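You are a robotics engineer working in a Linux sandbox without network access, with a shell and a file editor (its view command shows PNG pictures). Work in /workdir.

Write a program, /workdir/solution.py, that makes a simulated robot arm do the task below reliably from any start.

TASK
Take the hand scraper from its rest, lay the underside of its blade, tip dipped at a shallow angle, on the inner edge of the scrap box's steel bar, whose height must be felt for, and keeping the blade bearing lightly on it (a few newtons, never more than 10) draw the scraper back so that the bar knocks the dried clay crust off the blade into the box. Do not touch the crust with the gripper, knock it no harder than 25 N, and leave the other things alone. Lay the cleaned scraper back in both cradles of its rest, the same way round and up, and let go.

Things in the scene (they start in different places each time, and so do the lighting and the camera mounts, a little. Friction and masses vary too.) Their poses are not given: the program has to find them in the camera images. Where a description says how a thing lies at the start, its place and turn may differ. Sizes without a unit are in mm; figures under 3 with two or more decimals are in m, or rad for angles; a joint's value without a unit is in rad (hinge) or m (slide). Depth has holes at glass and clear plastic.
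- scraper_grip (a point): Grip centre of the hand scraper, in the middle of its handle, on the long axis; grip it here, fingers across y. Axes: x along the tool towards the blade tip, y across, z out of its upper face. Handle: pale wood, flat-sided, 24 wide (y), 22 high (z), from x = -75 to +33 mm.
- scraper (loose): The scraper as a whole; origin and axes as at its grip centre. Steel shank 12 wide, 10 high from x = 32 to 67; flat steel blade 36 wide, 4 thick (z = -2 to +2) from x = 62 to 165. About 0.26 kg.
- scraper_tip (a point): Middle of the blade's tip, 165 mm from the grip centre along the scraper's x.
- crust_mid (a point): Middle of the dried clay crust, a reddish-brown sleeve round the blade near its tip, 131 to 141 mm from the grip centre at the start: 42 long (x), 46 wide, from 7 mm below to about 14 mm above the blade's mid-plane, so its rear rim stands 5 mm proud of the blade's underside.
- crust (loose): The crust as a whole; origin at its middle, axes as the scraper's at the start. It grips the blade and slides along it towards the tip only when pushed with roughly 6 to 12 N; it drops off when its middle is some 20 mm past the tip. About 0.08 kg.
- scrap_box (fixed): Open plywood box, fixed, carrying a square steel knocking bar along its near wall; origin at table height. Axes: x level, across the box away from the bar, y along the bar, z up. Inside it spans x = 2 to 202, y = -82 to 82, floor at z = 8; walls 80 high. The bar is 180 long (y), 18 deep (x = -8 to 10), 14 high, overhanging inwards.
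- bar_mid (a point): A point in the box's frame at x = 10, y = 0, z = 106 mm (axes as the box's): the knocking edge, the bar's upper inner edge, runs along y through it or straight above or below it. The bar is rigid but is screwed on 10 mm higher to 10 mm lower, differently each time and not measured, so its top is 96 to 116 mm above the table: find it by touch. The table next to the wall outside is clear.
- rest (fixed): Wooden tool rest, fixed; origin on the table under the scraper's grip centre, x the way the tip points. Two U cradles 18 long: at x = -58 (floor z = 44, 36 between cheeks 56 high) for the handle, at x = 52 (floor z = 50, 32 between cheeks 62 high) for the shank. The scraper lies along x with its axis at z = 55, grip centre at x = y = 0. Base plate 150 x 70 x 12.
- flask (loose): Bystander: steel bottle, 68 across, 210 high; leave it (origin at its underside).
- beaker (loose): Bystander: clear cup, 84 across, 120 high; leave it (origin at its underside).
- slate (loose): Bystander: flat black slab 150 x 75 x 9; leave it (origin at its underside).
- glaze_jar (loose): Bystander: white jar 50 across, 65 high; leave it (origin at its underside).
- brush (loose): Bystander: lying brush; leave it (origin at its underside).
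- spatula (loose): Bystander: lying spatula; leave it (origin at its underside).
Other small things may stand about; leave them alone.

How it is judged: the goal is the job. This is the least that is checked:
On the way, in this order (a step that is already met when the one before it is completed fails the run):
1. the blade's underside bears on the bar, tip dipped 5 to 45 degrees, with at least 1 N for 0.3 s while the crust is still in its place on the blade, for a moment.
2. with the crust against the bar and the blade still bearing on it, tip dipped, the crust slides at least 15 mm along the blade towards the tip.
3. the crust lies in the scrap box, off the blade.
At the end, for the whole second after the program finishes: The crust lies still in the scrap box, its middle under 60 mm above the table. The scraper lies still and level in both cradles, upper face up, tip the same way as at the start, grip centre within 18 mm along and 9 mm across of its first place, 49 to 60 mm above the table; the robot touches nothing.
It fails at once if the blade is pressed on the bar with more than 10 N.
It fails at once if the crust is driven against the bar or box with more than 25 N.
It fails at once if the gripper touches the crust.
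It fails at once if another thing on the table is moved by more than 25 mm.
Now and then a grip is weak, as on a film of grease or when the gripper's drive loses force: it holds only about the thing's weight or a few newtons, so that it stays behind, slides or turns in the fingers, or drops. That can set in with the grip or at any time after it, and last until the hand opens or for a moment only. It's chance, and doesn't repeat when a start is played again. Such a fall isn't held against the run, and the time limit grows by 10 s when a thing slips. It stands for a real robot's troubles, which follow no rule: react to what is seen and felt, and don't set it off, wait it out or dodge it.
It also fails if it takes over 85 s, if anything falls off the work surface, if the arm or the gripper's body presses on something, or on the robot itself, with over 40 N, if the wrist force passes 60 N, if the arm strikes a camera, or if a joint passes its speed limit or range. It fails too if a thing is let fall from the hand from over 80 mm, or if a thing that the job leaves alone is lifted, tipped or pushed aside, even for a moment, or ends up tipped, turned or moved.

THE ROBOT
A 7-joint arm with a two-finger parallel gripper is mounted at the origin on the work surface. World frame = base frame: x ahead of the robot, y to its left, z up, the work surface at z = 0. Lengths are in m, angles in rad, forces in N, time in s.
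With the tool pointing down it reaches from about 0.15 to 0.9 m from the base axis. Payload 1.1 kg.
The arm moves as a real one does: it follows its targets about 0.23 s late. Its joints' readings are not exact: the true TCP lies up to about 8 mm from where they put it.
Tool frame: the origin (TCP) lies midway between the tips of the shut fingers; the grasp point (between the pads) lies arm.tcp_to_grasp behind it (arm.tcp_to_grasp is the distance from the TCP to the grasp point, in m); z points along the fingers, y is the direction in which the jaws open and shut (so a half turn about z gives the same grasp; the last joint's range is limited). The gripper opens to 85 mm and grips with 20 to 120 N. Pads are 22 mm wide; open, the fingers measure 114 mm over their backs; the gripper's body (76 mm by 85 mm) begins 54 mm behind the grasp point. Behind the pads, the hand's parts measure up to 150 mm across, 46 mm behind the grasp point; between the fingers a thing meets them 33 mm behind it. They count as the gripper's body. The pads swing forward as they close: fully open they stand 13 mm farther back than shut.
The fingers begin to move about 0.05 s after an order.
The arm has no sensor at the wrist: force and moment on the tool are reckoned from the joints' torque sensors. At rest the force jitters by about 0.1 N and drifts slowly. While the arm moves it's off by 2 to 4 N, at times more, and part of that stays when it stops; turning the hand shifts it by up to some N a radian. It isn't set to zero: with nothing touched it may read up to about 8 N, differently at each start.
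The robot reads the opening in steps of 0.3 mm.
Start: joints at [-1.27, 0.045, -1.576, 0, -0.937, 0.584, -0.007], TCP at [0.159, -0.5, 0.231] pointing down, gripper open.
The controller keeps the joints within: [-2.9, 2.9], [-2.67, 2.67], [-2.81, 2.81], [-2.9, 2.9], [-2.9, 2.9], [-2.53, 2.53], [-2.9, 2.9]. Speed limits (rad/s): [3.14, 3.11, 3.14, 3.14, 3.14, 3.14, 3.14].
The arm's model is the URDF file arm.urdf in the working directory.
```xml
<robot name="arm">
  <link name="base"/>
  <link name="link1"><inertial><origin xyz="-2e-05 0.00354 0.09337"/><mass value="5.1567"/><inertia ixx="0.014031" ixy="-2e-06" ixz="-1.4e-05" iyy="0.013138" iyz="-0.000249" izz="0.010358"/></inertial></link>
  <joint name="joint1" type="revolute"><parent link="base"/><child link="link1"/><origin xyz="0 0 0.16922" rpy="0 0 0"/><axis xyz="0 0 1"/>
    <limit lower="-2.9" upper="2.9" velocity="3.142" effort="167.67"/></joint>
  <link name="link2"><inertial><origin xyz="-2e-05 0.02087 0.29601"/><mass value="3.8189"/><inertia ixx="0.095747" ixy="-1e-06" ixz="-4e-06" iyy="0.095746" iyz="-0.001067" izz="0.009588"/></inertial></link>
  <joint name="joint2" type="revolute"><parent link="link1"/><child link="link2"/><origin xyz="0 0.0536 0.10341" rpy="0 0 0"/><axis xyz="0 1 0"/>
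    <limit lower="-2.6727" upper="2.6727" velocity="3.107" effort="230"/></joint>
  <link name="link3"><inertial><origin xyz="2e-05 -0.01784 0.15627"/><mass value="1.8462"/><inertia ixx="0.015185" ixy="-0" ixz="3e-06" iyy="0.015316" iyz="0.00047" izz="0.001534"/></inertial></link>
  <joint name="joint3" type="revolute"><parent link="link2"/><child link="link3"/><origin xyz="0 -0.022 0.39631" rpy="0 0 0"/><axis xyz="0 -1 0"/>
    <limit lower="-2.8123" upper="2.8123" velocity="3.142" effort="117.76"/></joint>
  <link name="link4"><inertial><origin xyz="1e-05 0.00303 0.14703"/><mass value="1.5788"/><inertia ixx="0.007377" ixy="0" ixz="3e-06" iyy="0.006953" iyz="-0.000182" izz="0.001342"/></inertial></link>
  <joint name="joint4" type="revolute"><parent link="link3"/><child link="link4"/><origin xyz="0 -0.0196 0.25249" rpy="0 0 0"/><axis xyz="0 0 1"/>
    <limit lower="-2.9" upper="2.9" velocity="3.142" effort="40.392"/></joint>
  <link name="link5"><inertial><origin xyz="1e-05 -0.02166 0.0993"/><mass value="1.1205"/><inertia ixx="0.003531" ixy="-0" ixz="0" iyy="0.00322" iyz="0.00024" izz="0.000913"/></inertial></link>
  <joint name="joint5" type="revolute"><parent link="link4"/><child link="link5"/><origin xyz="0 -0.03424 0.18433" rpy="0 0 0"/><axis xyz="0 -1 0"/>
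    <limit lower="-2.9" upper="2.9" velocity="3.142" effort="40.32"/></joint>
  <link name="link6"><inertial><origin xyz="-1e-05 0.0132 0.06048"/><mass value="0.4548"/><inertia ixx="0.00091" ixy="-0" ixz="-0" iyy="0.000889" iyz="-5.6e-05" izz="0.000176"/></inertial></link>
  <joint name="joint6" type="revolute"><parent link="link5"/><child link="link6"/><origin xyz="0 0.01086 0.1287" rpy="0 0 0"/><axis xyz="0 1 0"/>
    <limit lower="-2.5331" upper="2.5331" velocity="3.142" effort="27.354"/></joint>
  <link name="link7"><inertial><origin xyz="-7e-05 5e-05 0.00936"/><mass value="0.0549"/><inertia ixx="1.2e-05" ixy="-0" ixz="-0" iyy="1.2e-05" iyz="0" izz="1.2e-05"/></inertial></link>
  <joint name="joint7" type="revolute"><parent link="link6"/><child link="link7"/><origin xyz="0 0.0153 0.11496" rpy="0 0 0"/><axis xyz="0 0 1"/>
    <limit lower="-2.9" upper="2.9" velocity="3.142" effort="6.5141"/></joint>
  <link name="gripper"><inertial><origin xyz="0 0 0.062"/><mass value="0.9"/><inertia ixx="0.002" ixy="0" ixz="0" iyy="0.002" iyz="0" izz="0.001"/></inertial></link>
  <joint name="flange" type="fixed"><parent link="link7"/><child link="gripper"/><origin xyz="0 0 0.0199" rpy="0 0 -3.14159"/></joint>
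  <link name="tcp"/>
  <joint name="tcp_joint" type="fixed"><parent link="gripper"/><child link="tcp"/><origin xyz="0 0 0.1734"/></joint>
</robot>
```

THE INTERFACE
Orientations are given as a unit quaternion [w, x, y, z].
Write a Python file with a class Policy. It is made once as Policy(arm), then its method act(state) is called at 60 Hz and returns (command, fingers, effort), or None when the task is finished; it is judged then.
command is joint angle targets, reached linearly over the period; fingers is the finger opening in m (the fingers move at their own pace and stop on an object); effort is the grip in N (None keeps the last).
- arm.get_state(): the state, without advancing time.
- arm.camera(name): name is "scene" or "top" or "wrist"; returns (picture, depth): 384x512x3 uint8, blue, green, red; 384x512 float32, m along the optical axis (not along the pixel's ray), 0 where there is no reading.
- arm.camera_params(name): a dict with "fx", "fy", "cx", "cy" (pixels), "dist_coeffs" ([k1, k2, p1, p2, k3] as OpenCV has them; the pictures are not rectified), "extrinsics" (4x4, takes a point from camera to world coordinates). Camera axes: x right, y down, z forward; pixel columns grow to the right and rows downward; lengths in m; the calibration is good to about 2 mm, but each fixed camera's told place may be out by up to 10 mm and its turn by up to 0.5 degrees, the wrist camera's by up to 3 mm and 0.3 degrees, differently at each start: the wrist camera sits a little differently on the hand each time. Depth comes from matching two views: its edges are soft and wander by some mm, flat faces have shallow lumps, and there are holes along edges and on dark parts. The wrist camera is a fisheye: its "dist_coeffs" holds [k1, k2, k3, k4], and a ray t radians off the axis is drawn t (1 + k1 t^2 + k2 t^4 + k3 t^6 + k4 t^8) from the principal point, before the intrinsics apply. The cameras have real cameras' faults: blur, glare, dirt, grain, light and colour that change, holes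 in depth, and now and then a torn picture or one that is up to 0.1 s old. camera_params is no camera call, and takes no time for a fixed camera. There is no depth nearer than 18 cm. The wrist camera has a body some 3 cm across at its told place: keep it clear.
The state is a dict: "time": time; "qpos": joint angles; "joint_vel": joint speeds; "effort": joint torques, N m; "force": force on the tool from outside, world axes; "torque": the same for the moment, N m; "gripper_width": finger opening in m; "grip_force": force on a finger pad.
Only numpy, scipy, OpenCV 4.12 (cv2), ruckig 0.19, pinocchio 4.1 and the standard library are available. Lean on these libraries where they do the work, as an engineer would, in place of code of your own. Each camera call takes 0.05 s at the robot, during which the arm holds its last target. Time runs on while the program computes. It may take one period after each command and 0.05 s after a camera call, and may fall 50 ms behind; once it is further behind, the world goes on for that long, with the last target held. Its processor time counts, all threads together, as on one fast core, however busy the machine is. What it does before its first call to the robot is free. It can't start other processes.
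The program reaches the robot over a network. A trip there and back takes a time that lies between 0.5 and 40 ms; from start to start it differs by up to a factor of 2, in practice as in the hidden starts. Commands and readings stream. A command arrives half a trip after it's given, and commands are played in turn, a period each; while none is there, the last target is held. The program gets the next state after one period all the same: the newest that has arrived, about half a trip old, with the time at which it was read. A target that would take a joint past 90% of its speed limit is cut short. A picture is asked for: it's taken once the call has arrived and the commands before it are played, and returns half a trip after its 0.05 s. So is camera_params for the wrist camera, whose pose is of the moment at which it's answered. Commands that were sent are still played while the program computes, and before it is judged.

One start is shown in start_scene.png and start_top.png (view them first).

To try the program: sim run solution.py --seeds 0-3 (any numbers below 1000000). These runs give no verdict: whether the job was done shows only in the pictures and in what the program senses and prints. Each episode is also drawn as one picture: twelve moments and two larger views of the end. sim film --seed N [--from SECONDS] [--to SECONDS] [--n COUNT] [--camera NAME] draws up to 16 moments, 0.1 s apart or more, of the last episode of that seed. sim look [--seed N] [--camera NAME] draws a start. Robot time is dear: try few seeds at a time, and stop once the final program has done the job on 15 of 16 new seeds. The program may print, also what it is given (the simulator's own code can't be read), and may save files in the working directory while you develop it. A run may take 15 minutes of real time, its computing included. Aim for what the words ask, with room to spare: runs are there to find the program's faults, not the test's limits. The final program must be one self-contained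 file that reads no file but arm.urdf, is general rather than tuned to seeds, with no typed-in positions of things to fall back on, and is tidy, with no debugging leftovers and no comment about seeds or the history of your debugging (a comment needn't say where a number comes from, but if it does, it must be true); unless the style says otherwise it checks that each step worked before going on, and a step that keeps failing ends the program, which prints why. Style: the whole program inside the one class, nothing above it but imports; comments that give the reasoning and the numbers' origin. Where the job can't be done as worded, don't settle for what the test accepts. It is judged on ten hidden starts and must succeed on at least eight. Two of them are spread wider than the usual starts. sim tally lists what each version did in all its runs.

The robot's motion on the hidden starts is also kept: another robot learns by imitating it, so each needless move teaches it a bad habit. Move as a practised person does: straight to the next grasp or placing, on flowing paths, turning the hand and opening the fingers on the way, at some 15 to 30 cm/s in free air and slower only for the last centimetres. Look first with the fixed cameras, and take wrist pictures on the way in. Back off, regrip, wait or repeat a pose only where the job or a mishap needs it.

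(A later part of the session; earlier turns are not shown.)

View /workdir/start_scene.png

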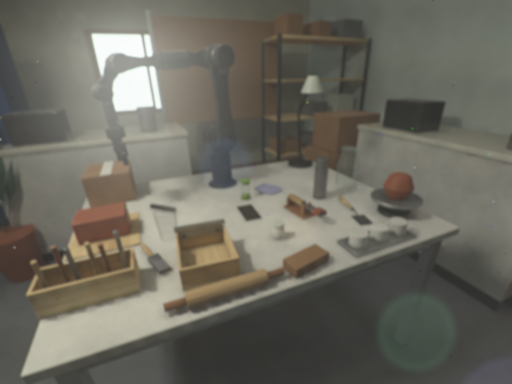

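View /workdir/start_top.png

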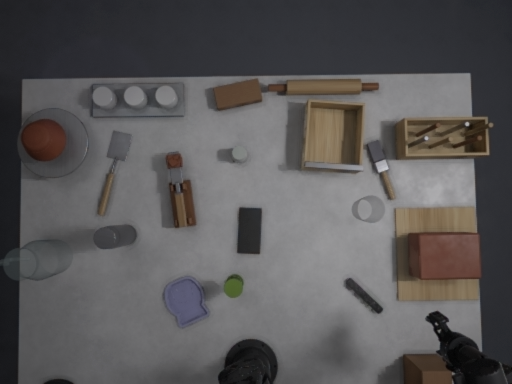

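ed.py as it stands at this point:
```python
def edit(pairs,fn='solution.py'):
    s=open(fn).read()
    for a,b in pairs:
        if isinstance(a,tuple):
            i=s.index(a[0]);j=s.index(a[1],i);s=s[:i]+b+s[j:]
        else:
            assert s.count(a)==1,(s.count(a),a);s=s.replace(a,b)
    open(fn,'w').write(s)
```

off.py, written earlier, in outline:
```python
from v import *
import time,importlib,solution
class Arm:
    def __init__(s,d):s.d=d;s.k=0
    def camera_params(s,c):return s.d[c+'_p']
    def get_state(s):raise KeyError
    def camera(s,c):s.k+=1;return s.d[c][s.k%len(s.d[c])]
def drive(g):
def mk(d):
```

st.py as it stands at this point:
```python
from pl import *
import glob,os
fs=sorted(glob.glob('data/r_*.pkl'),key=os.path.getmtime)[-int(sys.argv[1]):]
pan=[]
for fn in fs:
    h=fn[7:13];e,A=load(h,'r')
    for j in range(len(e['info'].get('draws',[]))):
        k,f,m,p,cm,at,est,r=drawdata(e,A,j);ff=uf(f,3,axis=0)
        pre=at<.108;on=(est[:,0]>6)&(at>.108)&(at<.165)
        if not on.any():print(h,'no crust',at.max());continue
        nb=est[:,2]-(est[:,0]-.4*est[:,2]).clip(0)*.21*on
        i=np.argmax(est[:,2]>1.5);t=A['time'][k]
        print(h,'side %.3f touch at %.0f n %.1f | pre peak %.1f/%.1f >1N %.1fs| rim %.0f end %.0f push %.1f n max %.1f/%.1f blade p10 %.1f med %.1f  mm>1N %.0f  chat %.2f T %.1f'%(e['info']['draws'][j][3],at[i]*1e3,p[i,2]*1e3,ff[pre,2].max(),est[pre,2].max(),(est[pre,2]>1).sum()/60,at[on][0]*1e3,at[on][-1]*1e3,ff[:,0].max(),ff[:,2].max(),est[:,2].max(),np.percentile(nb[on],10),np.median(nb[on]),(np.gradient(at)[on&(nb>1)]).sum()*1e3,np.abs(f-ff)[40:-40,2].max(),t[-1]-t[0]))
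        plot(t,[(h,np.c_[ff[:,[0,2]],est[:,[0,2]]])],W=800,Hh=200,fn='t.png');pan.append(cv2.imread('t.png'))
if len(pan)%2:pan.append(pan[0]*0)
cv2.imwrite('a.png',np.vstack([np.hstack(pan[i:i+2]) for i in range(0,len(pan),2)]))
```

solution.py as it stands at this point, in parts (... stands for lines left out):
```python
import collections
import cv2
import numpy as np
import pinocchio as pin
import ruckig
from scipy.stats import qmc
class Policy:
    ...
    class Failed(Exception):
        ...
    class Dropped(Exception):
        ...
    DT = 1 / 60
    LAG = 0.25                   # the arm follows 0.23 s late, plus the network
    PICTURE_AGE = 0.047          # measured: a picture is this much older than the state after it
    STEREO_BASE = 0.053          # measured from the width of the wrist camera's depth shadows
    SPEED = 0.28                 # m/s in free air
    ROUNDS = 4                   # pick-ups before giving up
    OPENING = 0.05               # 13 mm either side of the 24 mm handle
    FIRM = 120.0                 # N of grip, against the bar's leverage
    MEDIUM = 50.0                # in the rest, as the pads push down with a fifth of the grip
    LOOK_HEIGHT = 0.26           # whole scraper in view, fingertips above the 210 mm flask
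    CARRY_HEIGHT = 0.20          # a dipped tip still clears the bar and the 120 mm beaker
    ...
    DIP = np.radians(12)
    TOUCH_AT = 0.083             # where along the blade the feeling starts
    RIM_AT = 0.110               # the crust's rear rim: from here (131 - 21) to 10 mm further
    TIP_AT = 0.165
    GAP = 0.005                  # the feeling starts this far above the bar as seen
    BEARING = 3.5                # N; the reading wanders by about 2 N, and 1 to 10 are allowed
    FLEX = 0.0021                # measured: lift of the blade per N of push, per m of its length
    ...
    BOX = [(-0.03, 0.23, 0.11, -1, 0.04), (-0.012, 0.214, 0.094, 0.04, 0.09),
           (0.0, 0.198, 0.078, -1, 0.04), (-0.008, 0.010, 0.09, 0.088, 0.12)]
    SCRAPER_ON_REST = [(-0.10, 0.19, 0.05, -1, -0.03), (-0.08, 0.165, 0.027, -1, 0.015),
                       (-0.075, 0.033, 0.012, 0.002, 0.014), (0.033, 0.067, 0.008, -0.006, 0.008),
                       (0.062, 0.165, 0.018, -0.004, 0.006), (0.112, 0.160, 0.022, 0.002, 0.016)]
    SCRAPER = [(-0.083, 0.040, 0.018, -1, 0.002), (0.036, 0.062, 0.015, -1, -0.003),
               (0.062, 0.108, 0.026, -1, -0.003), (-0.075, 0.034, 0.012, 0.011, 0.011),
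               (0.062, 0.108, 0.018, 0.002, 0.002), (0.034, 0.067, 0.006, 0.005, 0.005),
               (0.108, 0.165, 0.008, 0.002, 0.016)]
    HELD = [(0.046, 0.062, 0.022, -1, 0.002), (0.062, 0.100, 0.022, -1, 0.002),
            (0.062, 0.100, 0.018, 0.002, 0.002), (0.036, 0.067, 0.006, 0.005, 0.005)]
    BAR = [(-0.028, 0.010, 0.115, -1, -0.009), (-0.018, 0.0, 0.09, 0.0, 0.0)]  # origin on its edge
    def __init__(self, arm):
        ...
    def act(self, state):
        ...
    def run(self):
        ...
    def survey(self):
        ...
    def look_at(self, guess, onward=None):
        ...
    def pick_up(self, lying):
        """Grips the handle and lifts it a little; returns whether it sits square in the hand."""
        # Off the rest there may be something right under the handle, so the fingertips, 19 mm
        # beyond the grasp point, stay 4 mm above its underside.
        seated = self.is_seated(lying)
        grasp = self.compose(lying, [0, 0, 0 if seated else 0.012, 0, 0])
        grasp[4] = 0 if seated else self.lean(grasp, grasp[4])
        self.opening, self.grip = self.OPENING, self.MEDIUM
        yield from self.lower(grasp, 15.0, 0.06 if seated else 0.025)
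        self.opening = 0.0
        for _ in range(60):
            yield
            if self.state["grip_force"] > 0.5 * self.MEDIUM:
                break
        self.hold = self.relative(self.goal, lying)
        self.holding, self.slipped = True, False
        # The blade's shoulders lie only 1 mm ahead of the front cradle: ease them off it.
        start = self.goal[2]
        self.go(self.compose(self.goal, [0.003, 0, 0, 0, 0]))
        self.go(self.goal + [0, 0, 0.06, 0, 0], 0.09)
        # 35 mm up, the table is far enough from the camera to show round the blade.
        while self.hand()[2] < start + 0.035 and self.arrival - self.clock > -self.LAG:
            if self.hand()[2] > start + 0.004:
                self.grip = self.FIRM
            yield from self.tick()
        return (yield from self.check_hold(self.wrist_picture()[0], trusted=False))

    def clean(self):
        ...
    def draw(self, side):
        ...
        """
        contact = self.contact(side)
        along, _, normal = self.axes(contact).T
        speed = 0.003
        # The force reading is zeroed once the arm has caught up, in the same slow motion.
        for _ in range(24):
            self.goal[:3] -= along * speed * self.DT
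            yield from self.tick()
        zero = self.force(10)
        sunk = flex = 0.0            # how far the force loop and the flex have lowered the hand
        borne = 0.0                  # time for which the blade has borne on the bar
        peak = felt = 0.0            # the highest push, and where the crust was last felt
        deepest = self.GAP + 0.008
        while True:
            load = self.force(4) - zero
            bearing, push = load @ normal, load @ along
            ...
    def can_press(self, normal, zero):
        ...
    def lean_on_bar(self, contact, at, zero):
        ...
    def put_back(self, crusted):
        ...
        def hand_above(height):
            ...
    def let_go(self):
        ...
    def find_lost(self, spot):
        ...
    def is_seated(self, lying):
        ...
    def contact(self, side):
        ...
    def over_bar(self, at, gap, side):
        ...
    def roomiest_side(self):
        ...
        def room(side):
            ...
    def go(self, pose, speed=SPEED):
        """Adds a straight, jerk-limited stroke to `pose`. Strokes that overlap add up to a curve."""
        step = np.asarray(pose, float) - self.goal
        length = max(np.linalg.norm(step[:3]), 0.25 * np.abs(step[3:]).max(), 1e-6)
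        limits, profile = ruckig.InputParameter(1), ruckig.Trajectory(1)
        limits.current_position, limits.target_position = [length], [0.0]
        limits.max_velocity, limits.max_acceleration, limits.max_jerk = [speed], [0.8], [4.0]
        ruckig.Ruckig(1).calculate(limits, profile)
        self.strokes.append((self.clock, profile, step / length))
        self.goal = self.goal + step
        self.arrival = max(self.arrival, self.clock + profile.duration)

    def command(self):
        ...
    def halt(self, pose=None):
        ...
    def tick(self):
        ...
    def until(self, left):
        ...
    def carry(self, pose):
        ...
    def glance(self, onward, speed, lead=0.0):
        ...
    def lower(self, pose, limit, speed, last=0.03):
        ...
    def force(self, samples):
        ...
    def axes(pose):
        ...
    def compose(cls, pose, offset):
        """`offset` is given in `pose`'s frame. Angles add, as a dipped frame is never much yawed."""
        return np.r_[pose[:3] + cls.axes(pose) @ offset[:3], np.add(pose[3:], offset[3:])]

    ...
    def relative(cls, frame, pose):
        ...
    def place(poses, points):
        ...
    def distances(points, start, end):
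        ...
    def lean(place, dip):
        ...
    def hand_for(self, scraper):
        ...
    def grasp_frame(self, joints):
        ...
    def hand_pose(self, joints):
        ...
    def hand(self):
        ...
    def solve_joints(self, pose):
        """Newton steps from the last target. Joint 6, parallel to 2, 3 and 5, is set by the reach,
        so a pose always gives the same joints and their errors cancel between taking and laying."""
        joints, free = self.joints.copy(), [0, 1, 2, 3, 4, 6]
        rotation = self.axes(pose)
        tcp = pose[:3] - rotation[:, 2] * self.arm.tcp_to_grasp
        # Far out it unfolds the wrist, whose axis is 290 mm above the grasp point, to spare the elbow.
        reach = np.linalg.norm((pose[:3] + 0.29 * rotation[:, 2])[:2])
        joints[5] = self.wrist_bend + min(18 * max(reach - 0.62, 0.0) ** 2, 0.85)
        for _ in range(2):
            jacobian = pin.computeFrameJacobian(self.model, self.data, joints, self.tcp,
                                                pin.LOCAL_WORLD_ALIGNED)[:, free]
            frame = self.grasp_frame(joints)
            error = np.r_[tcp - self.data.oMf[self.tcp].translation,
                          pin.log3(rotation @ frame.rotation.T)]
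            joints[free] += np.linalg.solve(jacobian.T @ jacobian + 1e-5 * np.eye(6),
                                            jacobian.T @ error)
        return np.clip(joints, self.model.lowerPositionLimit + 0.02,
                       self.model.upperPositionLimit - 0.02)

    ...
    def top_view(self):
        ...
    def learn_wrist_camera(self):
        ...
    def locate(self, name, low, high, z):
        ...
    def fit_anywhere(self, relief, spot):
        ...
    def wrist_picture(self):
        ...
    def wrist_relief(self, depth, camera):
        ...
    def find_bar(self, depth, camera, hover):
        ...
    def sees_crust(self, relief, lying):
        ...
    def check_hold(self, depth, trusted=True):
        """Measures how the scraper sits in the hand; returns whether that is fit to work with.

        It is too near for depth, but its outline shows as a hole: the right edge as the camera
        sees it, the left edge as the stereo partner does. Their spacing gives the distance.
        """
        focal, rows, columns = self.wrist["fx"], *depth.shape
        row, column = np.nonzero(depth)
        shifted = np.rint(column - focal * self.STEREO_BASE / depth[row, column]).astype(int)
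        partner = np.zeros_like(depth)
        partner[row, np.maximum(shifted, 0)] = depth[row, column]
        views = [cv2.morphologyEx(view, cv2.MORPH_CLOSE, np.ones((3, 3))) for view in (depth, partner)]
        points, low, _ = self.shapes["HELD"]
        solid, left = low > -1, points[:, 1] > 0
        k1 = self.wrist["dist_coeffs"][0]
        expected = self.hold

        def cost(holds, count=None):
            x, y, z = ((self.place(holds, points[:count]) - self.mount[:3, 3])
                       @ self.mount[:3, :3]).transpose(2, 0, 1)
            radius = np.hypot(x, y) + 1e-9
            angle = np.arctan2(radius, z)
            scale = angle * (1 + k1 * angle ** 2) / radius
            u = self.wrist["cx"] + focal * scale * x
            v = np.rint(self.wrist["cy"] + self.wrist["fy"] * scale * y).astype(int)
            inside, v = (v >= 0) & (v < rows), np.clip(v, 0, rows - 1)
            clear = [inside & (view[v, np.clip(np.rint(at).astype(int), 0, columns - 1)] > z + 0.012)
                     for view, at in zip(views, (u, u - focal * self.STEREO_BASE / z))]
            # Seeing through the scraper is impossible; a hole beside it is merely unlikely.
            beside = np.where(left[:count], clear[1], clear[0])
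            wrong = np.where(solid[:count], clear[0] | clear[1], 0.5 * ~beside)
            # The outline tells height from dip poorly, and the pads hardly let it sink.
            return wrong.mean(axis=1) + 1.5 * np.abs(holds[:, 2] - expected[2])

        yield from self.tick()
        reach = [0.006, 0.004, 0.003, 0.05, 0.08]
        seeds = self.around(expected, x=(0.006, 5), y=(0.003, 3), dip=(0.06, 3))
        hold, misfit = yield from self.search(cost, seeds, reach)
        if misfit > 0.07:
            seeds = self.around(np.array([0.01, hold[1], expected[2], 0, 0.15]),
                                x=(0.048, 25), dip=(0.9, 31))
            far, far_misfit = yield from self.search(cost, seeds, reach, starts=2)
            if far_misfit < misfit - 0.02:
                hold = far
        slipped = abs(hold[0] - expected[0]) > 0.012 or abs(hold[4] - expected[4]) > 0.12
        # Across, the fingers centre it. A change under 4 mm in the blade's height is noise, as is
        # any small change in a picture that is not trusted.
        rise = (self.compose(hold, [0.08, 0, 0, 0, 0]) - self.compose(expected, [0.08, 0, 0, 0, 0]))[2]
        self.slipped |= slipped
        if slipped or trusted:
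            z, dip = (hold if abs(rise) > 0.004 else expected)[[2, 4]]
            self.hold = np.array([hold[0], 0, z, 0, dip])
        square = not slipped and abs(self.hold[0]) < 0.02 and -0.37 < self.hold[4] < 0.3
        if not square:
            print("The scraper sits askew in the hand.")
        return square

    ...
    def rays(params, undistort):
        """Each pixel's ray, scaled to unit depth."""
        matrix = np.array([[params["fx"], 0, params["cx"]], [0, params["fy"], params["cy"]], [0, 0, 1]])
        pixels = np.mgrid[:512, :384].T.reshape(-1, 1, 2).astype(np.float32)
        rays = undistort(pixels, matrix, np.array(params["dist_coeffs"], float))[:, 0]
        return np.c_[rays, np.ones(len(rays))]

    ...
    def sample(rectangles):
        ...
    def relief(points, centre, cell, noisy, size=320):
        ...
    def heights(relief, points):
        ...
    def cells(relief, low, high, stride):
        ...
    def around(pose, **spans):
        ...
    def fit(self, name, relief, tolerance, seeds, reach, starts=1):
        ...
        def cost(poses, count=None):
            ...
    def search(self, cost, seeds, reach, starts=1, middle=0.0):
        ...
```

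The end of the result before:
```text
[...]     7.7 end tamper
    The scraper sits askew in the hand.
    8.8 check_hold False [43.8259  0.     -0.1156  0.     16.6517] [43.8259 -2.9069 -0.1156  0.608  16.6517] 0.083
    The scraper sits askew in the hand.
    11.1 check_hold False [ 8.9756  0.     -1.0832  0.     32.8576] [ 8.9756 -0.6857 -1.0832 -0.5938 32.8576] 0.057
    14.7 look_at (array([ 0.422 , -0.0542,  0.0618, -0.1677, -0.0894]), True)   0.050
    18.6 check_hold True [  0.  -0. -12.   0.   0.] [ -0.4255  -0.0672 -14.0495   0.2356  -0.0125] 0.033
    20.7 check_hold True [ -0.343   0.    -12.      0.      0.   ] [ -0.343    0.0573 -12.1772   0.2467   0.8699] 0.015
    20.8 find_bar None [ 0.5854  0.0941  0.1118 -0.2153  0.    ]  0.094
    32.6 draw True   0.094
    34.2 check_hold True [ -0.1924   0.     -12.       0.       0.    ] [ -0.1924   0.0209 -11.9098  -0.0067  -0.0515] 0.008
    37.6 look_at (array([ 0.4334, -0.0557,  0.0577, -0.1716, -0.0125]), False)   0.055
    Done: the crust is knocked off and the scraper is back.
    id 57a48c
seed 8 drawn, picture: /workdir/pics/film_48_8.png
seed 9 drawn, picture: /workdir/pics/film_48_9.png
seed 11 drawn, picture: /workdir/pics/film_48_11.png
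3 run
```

```bash
cd /workdir; python3 - <<'E'
from ed import edit
edit([
("                    return\n            yield from self.tick()\n        raise self.Dropped","                    return\n                break\n            yield from self.tick()\n        raise self.Dropped"),
('Strokes that overlap add up to a curve."""','Overlapping strokes make a curve."""'),
("Angles add, as a dipped frame is never much yawed.","Angles add: no offset yaws a dipped frame."),
("        # Far out it unfolds the wrist, whose axis is 290 mm above the grasp point, to spare the elbow.\n","        # Its axis is 290 mm above the grasp point; far out it unfolds to keep the elbow bent.\n"),
("        views = [cv2.morphologyEx(view, cv2.MORPH_CLOSE, np.ones((3, 3))) for view in (depth, partner)]","        views = [cv2.morphologyEx(view, cv2.MORPH_CLOSE, np.ones((3, 3)))\n                 for view in (depth, partner)]"),
(("            clear = [inside","            # Seeing through"),'''            seen = [view[v, np.clip(np.rint(at).astype(int), 0, columns - 1)] * inside
                    for view, at in zip(views, (u, u - focal * self.STEREO_BASE / z))]
            clear = [reading > z + 0.012 for reading in seen]
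'''),
("            # The outline tells height from dip poorly, and the pads hardly let it sink.\n            return wrong.mean(axis=1) + 1.5 * np.abs(holds[:, 2] - expected[2])\n",
 "            # The outline tells a shift from a turn poorly; in the pads it turns more readily.\n            shift = 0.8 * np.abs(holds[:, 0]) + 1.5 * np.abs(holds[:, 2] - expected[2])\n            return wrong.mean(axis=1) + shift\n"),
("        rise = (self.compose(hold, [0.08, 0, 0, 0, 0]) - self.compose(expected, [0.08, 0, 0, 0, 0]))[2]\n","        rise = hold[2] - expected[2] - 0.08 * (np.sin(hold[4]) - np.sin(expected[4]))\n"),
('''        matrix = np.array([[params["fx"], 0, params["cx"]], [0, params["fy"], params["cy"]], [0, 0, 1]])''','''        fx, fy, cx, cy = (params[name] for name in ("fx", "fy", "cx", "cy"))
        matrix = np.array([[fx, 0, cx], [0, fy, cy], [0, 0, 1]])'''),
])
E
cat > z9.py <<'E'
from off import *
P=solution.Policy(Arm(D[0]));P.state=D[0]['st']
for h in('57a48c','546fac','b2f71e'):
    e,A=load(h,'r');P.mount=e['mount'];P.wrist=e['wrist']
    for t,ph,(dep,cam) in e['pics']:
        if ph in('clean','put_back','pick_up') and t<12:
            P.hold=np.zeros(5);r=drive(P.check_hold(dep));print(h,t,ph,P.hold*[1e3,1e3,1e3,57.3,57.3],r)
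E
python3 z9.py | grep -v askew
cat > sc.txt <<'E'
{'d067ce':('draw',5.0,99,.02394),'f9aa40':('draw',8.5,99,.02393)}
E
cat solution.py wrap.txt tamper.txt > dev.py; sim run dev.py --seeds 8,9 | grep -v -e locate -e printed; python3 pl.py d067ce:all
```

View /workdir/a.png

```text
57a48c 6.45 pick_up [0.9817 0.     0.     0.     0.    ] (np.True_, 6, 83)
57a48c 8.5167 clean [ 5.8166  0.     -4.7124  0.     26.6964] (False, 15, 59)
57a48c 10.7333 put_back [ 8.5476  0.     -1.3589  0.     32.2161] (False, 15, 44)
546fac 7.65 pick_up [-0.3667  0.      0.      0.      0.    ] (np.True_, 6, 37)
546fac 11.1667 clean [-36.1001   0.       0.078    0.     -46.6554] (False, 15, 36)
b2f71e 7.1333 pick_up [ 2.5221  0.      0.5345  0.     60.0203] (False, 15, 37)
seed 8: ran (68.9 s, 0.06 s of it while the program computed)
  peaks (forces smoothed over 0.04 s; joint_speed as a share of its limit): {'wrist_N': 11.7, 'joint_speed': 0.54}
    3.3 look_at (array([ 0.4571, -0.2277,  0.06  , -0.0401, -0.0121]), True)   0.056
    6.2 check_hold True [ 0.      0.      0.      0.     -0.6945] [-0.2634  1.4506  0.4718 -0.0029  1.843 ] 0.041
    The scraper sits askew in the hand.
    9.3 check_hold False [-0.4974  0.     -4.445   0.      7.5352] [-0.4974  0.8484 -4.445   0.7027  7.5352] 0.022
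    11.7 check_hold True [-0.695   0.     -4.445   0.      7.5352] [-0.695   1.9728 -2.1297 -0.2322  9.5675] 0.013
    15.7 look_at (array([ 0.4577, -0.227 ,  0.0601, -0.0453, -0.0111]), True)   0.064
    19.0 check_hold True [ 0.      0.      0.      0.     -0.6388] [ 0.6015  1.7743  1.5223 -0.1835  2.1945] 0.039
    22.1 check_hold True [ 0.5046  0.      0.      0.     -0.6388] [ 0.5046  1.7251  1.5767 -0.0441  1.9335] 0.011
    22.2 find_bar None [0.5566 0.2626 0.1103 0.1651 0.    ]  0.106
    28.0 TAMPER ('draw', 5.0, 99, 0.02394) draw
    The crust was not pushed off.
    The grip is weak: leaning the scraper on the bar.
    The grip on the scraper is lost.
    36.7 end tamper
    40.4 find_lost [ 0.4566  0.2463  0.0557  0.172  -0.6073]   0.055
    41.4 look_at (array([ 0.4576,  0.247 ,  0.0555,  0.1574, -0.6145]), True)   0.103
    45.3 check_hold True [  3.1368   0.     -11.5828   0.     -15.1543] [  2.7889   1.4399 -11.4802   0.164  -14.8593] 0.049
    47.5 check_hold True [  2.2009   0.     -11.5828   0.     -15.1543] [  2.2009   2.1827  -8.7566  -0.4607 -12.6524] 0.017
    47.6 find_bar None [0.5563 0.2635 0.11   0.1512 0.    ]  0.130
    61.6 draw True   0.130
    64.2 check_hold True [  3.1161   0.     -11.5828   0.     -15.1543] [  3.1161   1.9715 -10.9299  -0.124  -15.2946] 0.011
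    67.5 look_at (array([ 0.4619, -0.2273,  0.0604, -0.0354, -0.0103]), False)   0.062
    Done: the crust is knocked off and the scraper is back.
    id d067ce
seed 9: ran (58.91 s, 0.06 s of it while the program computed)
  peaks (forces smoothed over 0.04 s; joint_speed as a share of its limit): {'wrist_N': 10.17, 'joint_speed': 0.37}
    4.9 look_at (array([ 0.5108,  0.2443,  0.0611,  0.2354, -0.0185]), True)   0.055
    7.8 check_hold True [ 0.      0.      0.      0.     -1.0622] [-2.4345 -0.487   0.455  -0.0857  1.7052] 0.037
    11.0 check_hold True [-1.9734  0.      0.      0.     -1.0622] [-1.9734 -0.1468 -2.3066 -0.1301 -1.0479] 0.015
    11.1 find_bar None [ 0.4475 -0.2533  0.1098  0.1603  0.    ]  0.091
    20.4 TAMPER ('draw', 8.5, 99, 0.02393) draw
    The crust was not pushed off.
    The grip is weak: leaning the scraper on the bar.
    The grip on the scraper is lost.
    25.8 end tamper
    29.5 find_lost [ 0.3331 -0.2724  0.0536  0.1612 -0.5506]   0.050
    30.6 look_at (array([ 0.3323, -0.2721,  0.0523,  0.1515, -0.5586]), True)   0.093
    34.5 check_hold True [  3.7188   0.     -11.4092   0.     -18.0543] [  3.0468  -0.0513 -11.4904  -0.0151 -17.627 ] 0.039
    36.6 check_hold True [  2.9138   0.     -11.4092   0.     -18.0543] [  2.9138   0.1475 -12.1476  -0.0067 -17.6001] 0.014
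    36.7 find_bar None [ 0.4478 -0.2501  0.1093  0.1579  0.    ]  0.120
    51.2 draw True   0.120
    54.2 check_hold True [  3.0154   0.     -11.4092   0.     -18.0543] [  3.0154  -0.3662 -11.6314   0.1617 -17.4605] 0.020
    57.5 look_at (array([ 0.5159,  0.2461,  0.0611,  0.2375, -0.0162]), False)   0.059
    Done: the crust is knocked off and the scraper is back.
    id f9aa40
seed 8 drawn, picture: /workdir/pics/film_50_8.png
seed 9 drawn, picture: /workdir/pics/film_50_9.png
2 run
```

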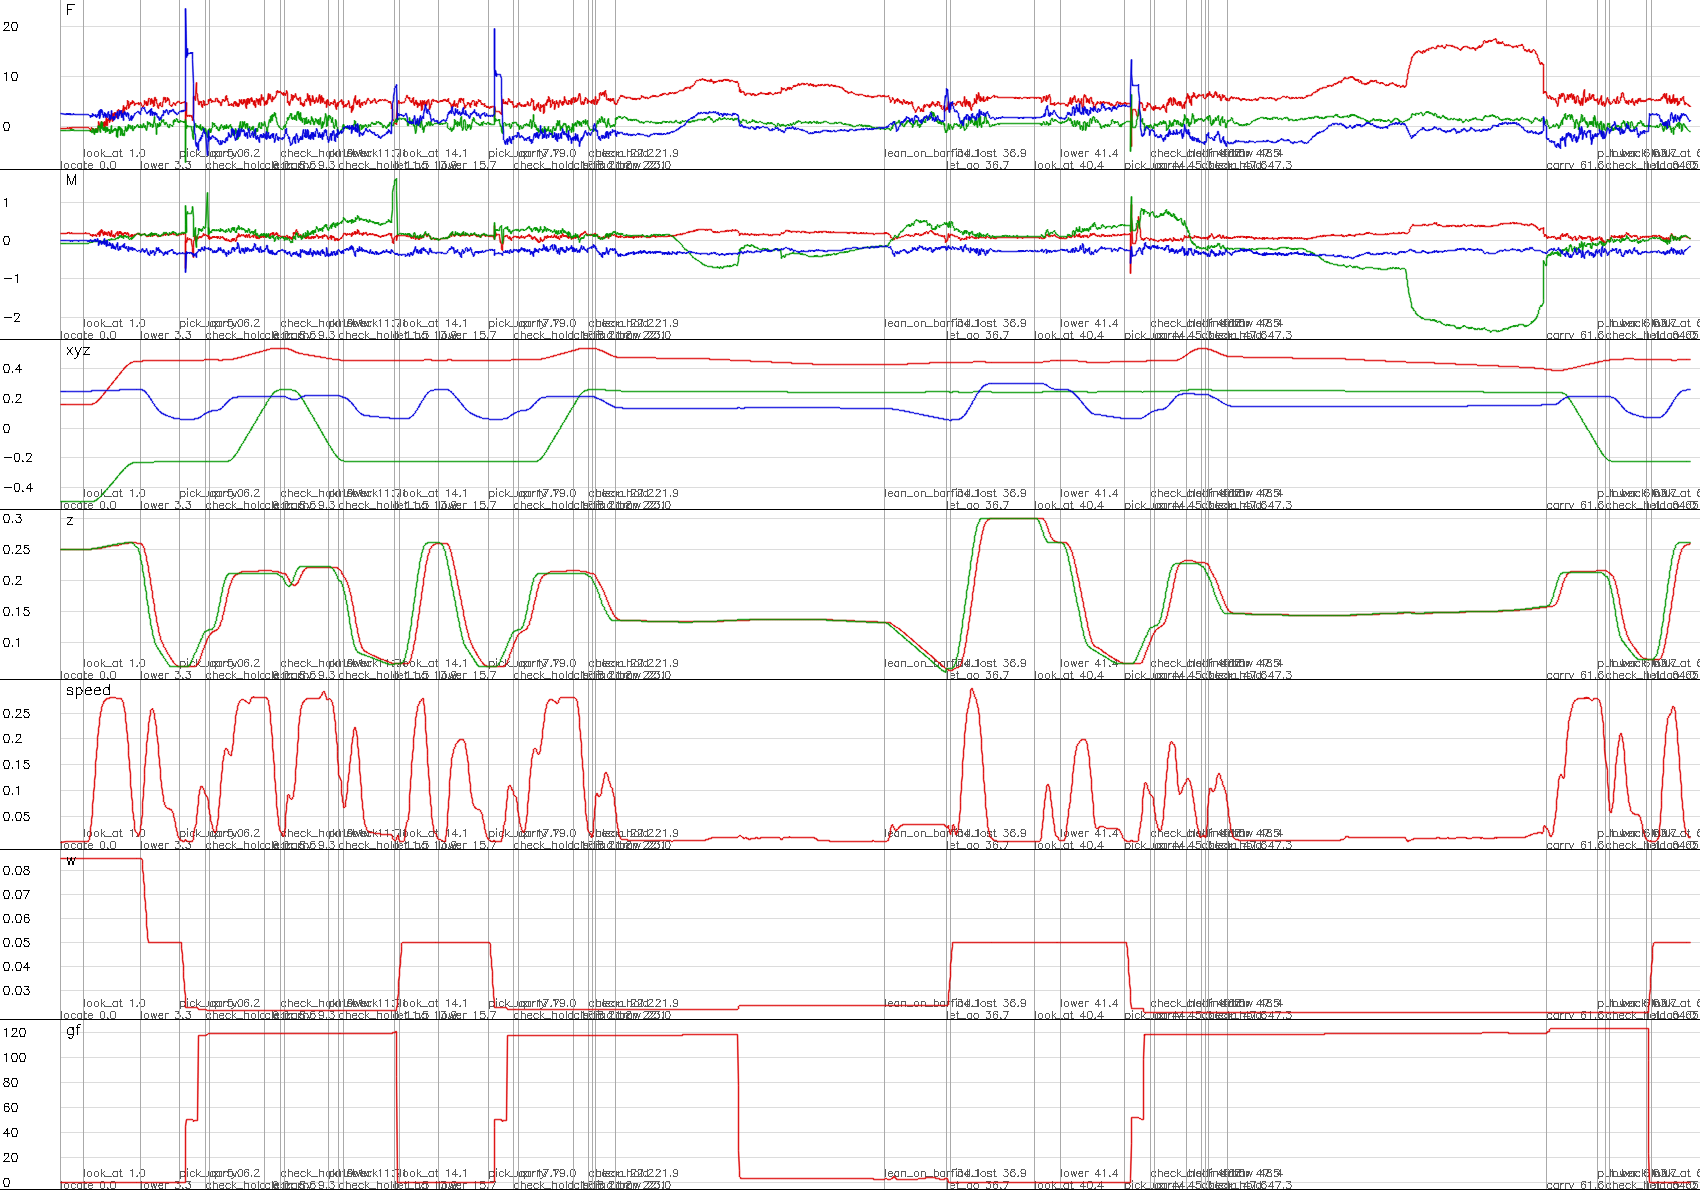

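```bash
cd /workdir; python3 - <<'E'
from ed import edit
edit([
("            wrong = np.where(solid[:count], clear[0] | clear[1], 0.5 * ~beside)\n",
"            # Where it has swung down beyond 18 cm, it should show at its own depth.\n"
"            missing = (z > 0.185) & (seen[0] < z - 0.012)\n"
"            wrong = np.where(solid[:count], np.maximum(clear[0] | clear[1], 0.5 * missing),\n"
"                             0.5 * ~beside)\n"),
("dip=(0.9, 31))","dip=(0.72, 25))"),
("        self.slipped |= slipped\n","        self.slipped |= slipped or abs(rise) > 0.006\n"),
])
E
python3 z9.py | grep -v askew; awk 'length>100' solution.py
cat solution.py wrap.txt > dev.py; sim run dev.py --seeds 20-27 | grep -v -e locate -e printed -e drawn; python3 st.py 8
```

View /workdir/a.png

```text
57a48c 6.45 pick_up [0.9817 0.     0.     0.     0.    ] (np.True_, 6, 57)
57a48c 8.5167 clean [ 5.8166  0.     -4.7124  0.     26.6964] (False, 15, 36)
57a48c 10.7333 put_back [ 8.5476  0.     -1.3589  0.     32.2161] (False, 15, 39)
546fac 7.65 pick_up [-0.3667  0.      0.      0.      0.    ] (np.True_, 6, 37)
546fac 11.1667 clean [54.3934  0.      0.045   0.     18.6206] (False, 15, 36)
b2f71e 7.1333 pick_up [-15.1338   0.       0.7214   0.      29.0223] (False, 15, 36)
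seed 20: ran (28.15 s)
  peaks (forces smoothed over 0.04 s; joint_speed as a share of its limit): {'wrist_N': 13.44, 'joint_speed': 0.23}
    4.3 look_at (array([ 0.4935,  0.0905,  0.0613,  0.2729, -0.0124]), True)   0.060
    7.2 check_hold True [ 0.      0.      0.      0.     -0.7086] [ 0.3566  0.019   0.4044 -0.159   1.8897] 0.039
    9.6 check_hold True [ 0.694   0.      0.      0.     -0.7086] [0.694  0.0361 0.5467 0.0994 1.5806] 0.016
    9.8 find_bar None [ 0.5025 -0.2066  0.1103  0.043   0.    ]  0.092
    21.3 draw True   0.092
    23.4 check_hold True [ 0.343   0.      0.      0.     -0.7086] [ 0.343   0.7892 -1.3972 -0.1745 -0.6243] 0.013
    26.8 look_at (array([ 0.4973,  0.0923,  0.0616,  0.2755, -0.0098]), False)   0.058
    Done: the crust is knocked off and the scraper is back.
    id 410f51
seed 21: ran (29.19 s, 0.05 s of it while the program computed)
  peaks (forces smoothed over 0.04 s; joint_speed as a share of its limit): {'wrist_N': 11.82, 'joint_speed': 0.2}
    3.2 look_at (array([ 0.4353, -0.2904,  0.0599, -0.1739, -0.0133]), True)   0.053
    6.2 check_hold True [ 0.      0.      0.      0.     -0.7604] [-1.4109  0.4478 -1.4521  0.1701 -0.4024] 0.038
    9.5 check_hold True [-1.3256  0.      0.      0.     -0.7604] [-1.3256  0.8684 -0.791  -0.0271 -0.2934] 0.012
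    9.6 find_bar None [ 0.5421  0.3002  0.1141 -0.1899  0.    ]  0.090
    21.4 draw True   0.090
    24.5 check_hold True [-1.2302  0.      0.      0.     -0.7604] [-1.2302  0.8578 -0.273   0.0184 -0.8305] 0.012
    27.9 look_at (array([ 0.4382, -0.2911,  0.0599, -0.1677, -0.0115]), False)   0.059
    Done: the crust is knocked off and the scraper is back.
    id 95b1ae
seed 22: ran (50.49 s, 0.05 s of it while the program computed)
  peaks (forces smoothed over 0.04 s; joint_speed as a share of its limit): {'wrist_N': 12.69, 'joint_speed': 0.29}
    4.5 look_at (array([ 0.5641,  0.0852,  0.0597,  0.1959, -0.0183]), True)   0.064
    The grip on the scraper is lost.
    10.9 find_lost [ 0.5646  0.0875  0.0595  0.1644 -0.0178]   0.031
    12.0 look_at (array([ 0.5642,  0.0873,  0.0593,  0.165 , -0.0162]), True)   0.052
    15.4 check_hold True [ 0.      0.      0.      0.     -0.9261] [-0.1257  0.2897 -1.9457  0.0949 -0.3198] 0.044
    The scraper sits askew in the hand.
    18.1 check_hold False [-1.3839  0.     -5.4728  0.      8.3415] [-1.3839 -0.2358 -5.4728  0.7053  8.3415] 0.023
    20.1 check_hold True [-1.1646  0.     -5.4728  0.      8.3415] [-1.1646  0.7463 -5.5886 -0.045   8.5316] 0.013
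    24.2 look_at (array([ 0.5658,  0.0862,  0.0596,  0.1972, -0.0165]), True)   0.065
    27.6 check_hold True [ 0.      0.      0.      0.     -0.9441] [-1.1382  0.3047  1.0348  0.0067  1.9612] 0.036
    30.3 check_hold True [-0.8106  0.      0.      0.     -0.9441] [-0.8106  0.589   0.3872 -0.0023  1.3599] 0.016
    30.4 find_bar None [ 0.6435 -0.2836  0.1115  0.1033  0.    ]  0.094
    43.4 draw True   0.094
    45.8 check_hold True [-1.0416  0.      0.      0.     -0.9441] [-1.0416  0.6409 -0.114   0.0317 -0.5475] 0.010
    49.1 look_at (array([ 0.5692,  0.0864,  0.0596,  0.1994, -0.0146]), False)   0.060
    Done: the crust is knocked off and the scraper is back.
    id b1a62e
seed 23: ran (29.07 s)
  peaks (forces smoothed over 0.04 s; joint_speed as a share of its limit): {'wrist_N': 11.7, 'joint_speed': 0.2}
    3.5 look_at (array([ 0.5094, -0.2038,  0.0611, -0.1184, -0.0124]), True)   0.063
    6.4 check_hold True [ 0.     0.     0.     0.    -0.711] [-0.0334 -0.1115 -1.3382  0.2206 -0.3628] 0.051
    9.5 check_hold True [ 0.0378  0.      0.      0.     -0.711 ] [ 0.0378  0.3159 -0.528   0.066  -0.2959] 0.011
    9.6 find_bar None [ 0.5295  0.2801  0.1113 -0.1778  0.    ]  0.097
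    21.5 draw True   0.097
    24.4 check_hold True [-0.116  0.     0.     0.    -0.711] [-0.116   0.4781  0.0437  0.0056 -0.6715] 0.009
    27.7 look_at (array([ 0.5127, -0.2043,  0.0611, -0.1221, -0.0109]), False)   0.047
    Done: the crust is knocked off and the scraper is back.
    id 65ffaf
seed 24: ran (29.74 s)
  peaks (forces smoothed over 0.04 s; joint_speed as a share of its limit): {'wrist_N': 14.46, 'joint_speed': 0.24}
    4.5 look_at (array([ 0.5016,  0.1607,  0.0583, -0.1826, -0.0137]), True)   0.077
    7.4 check_hold True [ 0.     0.     0.     0.    -0.786] [ 0.56    3.142  -2.8633  0.0161  3.0366] 0.057
    9.9 check_hold True [ 0.5145  0.     -2.6996  0.      2.8148] [ 0.5145  3.0285 -2.6996  0.1831  2.8148] 0.015
    10.0 find_bar None [ 0.4597 -0.1404  0.114   0.0187  0.    ]  0.088
    22.1 draw True   0.088
    24.3 check_hold True [ 0.5593  0.     -2.6996  0.      2.8148] [ 0.5593  3.252  -3.4136 -0.028   0.3704] 0.018
    28.4 look_at (array([ 0.508 ,  0.1637,  0.058 , -0.1763, -0.0144]), False)   0.096
    Done: the crust is knocked off and the scraper is back.
    id 42fb4f
seed 25: ran (28.94 s)
  peaks (forces smoothed over 0.04 s; joint_speed as a share of its limit): {'wrist_N': 11.74, 'joint_speed': 0.24}
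    3.4 look_at (array([ 0.428 , -0.2044,  0.0577,  0.1576, -0.0125]), True)   0.058
    6.3 check_hold True [ 0.      0.      0.      0.     -0.7149] [-0.6488  2.4502  1.6937 -0.4892  1.1615] 0.041
    9.3 check_hold True [-0.3483  0.      0.      0.     -0.7149] [-0.3483  2.0414  1.9571 -0.0178  0.949 ] 0.016
    9.5 find_bar None [ 0.4425  0.283   0.1036 -0.0424  0.    ]  0.106
    21.4 draw True   0.106
    24.2 check_hold True [-0.1774  0.      0.      0.     -0.7149] [-0.1774  2.7935  0.7432 -0.0784 -0.9611] 0.016
    27.6 look_at (array([ 0.4317, -0.201 ,  0.0577,  0.1547, -0.0122]), False)   0.053
    Done: the crust is knocked off and the scraper is back.
    id a4053d
seed 26: ran (30.23 s, 0.07 s of it while the program computed)
  peaks (forces smoothed over 0.04 s; joint_speed as a share of its limit): {'wrist_N': 12.6, 'joint_speed': 0.23}
    3.9 look_at (array([ 0.5627, -0.1134,  0.061 , -0.1504, -0.0147]), True)   0.067
    6.8 check_hold True [ 0.      0.      0.      0.     -0.8396] [ 1.8305  0.7698 -2.151   0.2163  2.8183] 0.050
    9.6 check_hold True [ 1.5224  0.     -1.6114  0.      2.935 ] [ 1.5224  1.1753 -1.6114 -0.0268  2.935 ] 0.012
    9.7 find_bar None [0.4926 0.3021 0.1046 0.1276 0.    ]  0.098
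    22.3 draw True   0.098
    24.9 check_hold True [ 1.5903  0.     -1.6114  0.      2.935 ] [ 1.5903  1.2071 -0.5356  0.0186  2.4786] 0.010
    28.9 look_at (array([ 0.5668, -0.1124,  0.0609, -0.152 , -0.0122]), False)   0.061
    Done: the crust is knocked off and the scraper is back.
    id a03b1e
seed 27: ran (29.41 s)
  peaks (forces smoothed over 0.04 s; joint_speed as a share of its limit): {'wrist_N': 11.95, 'joint_speed': 0.26}
    4.7 look_at (array([ 0.4602,  0.2268,  0.057 , -0.1297, -0.0139]), True)   0.055
    7.6 check_hold True [ 0.      0.      0.      0.     -0.7945] [-1.1127 -0.7629 -0.5873 -0.0182 -0.4537] 0.039
    10.4 check_hold True [-1.1304  0.      0.      0.     -0.7945] [-1.1304 -0.5375  2.2021 -0.1437  1.1408] 0.016
    10.5 find_bar None [ 0.4643 -0.1984  0.1164 -0.0654  0.    ]  0.097
    22.2 draw True   0.097
    24.7 check_hold True [-1.257   0.      0.      0.     -0.7945] [-1.257  -0.6294  0.6367 -0.0106 -1.1362] 0.012
    28.1 look_at (array([ 0.4645,  0.2255,  0.0571, -0.1282, -0.0128]), False)   0.052
    Done: the crust is knocked off and the scraper is back.
    id 61479d
8 run
95b1ae side -0.048 touch at 91 n 3.5 | pre peak 5.0/5.1 >1N 3.2s| rim 118 end 165 push 11.5 n max 6.2/6.0 blade p10 2.3 med 3.4  mm>1N 47  chat 0.17 T 11.6
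410f51 side 0.000 touch at 90 n 4.0 | pre peak 5.1/5.8 >1N 3.2s| rim 110 end 165 push 11.3 n max 5.9/6.0 blade p10 2.6 med 3.5  mm>1N 54  chat 0.24 T 11.2
65ffaf side 0.000 touch at 91 n 3.2 | pre peak 5.3/5.6 >1N 3.0s| rim 113 end 165 push 12.5 n max 6.1/6.7 blade p10 3.6 med 4.2  mm>1N 52  chat 0.20 T 11.6
a4053d side 0.000 touch at 92 n 3.1 | pre peak 4.9/4.8 >1N 2.7s| rim 112 end 165 push 11.8 n max 6.4/6.1 blade p10 1.8 med 3.2  mm>1N 52  chat 0.22 T 11.6
b1a62e side 0.000 touch at 90 n 4.0 | pre peak 5.2/5.5 >1N 3.1s| rim 112 end 165 push 13.3 n max 6.3/7.1 blade p10 2.7 med 3.7  mm>1N 53  chat 0.25 T 12.7
42fb4f side 0.000 touch at 93 n 5.3 | pre peak 4.8/5.3 >1N 2.7s| rim 118 end 165 push 13.3 n max 6.6/7.3 blade p10 3.4 med 4.2  mm>1N 47  chat 0.20 T 11.9
a03b1e side 0.000 touch at 94 n 3.0 | pre peak 4.8/6.4 >1N 2.6s| rim 112 end 165 push 12.2 n max 5.8/7.3 blade p10 3.5 med 4.3  mm>1N 53  chat 0.23 T 12.2
61479d side 0.000 touch at 90 n 3.4 | pre peak 5.4/6.5 >1N 3.0s| rim 112 end 165 push 11.6 n max 5.7/7.1 blade p10 4.0 med 4.6  mm>1N 53  chat 0.20 T 11.4
```

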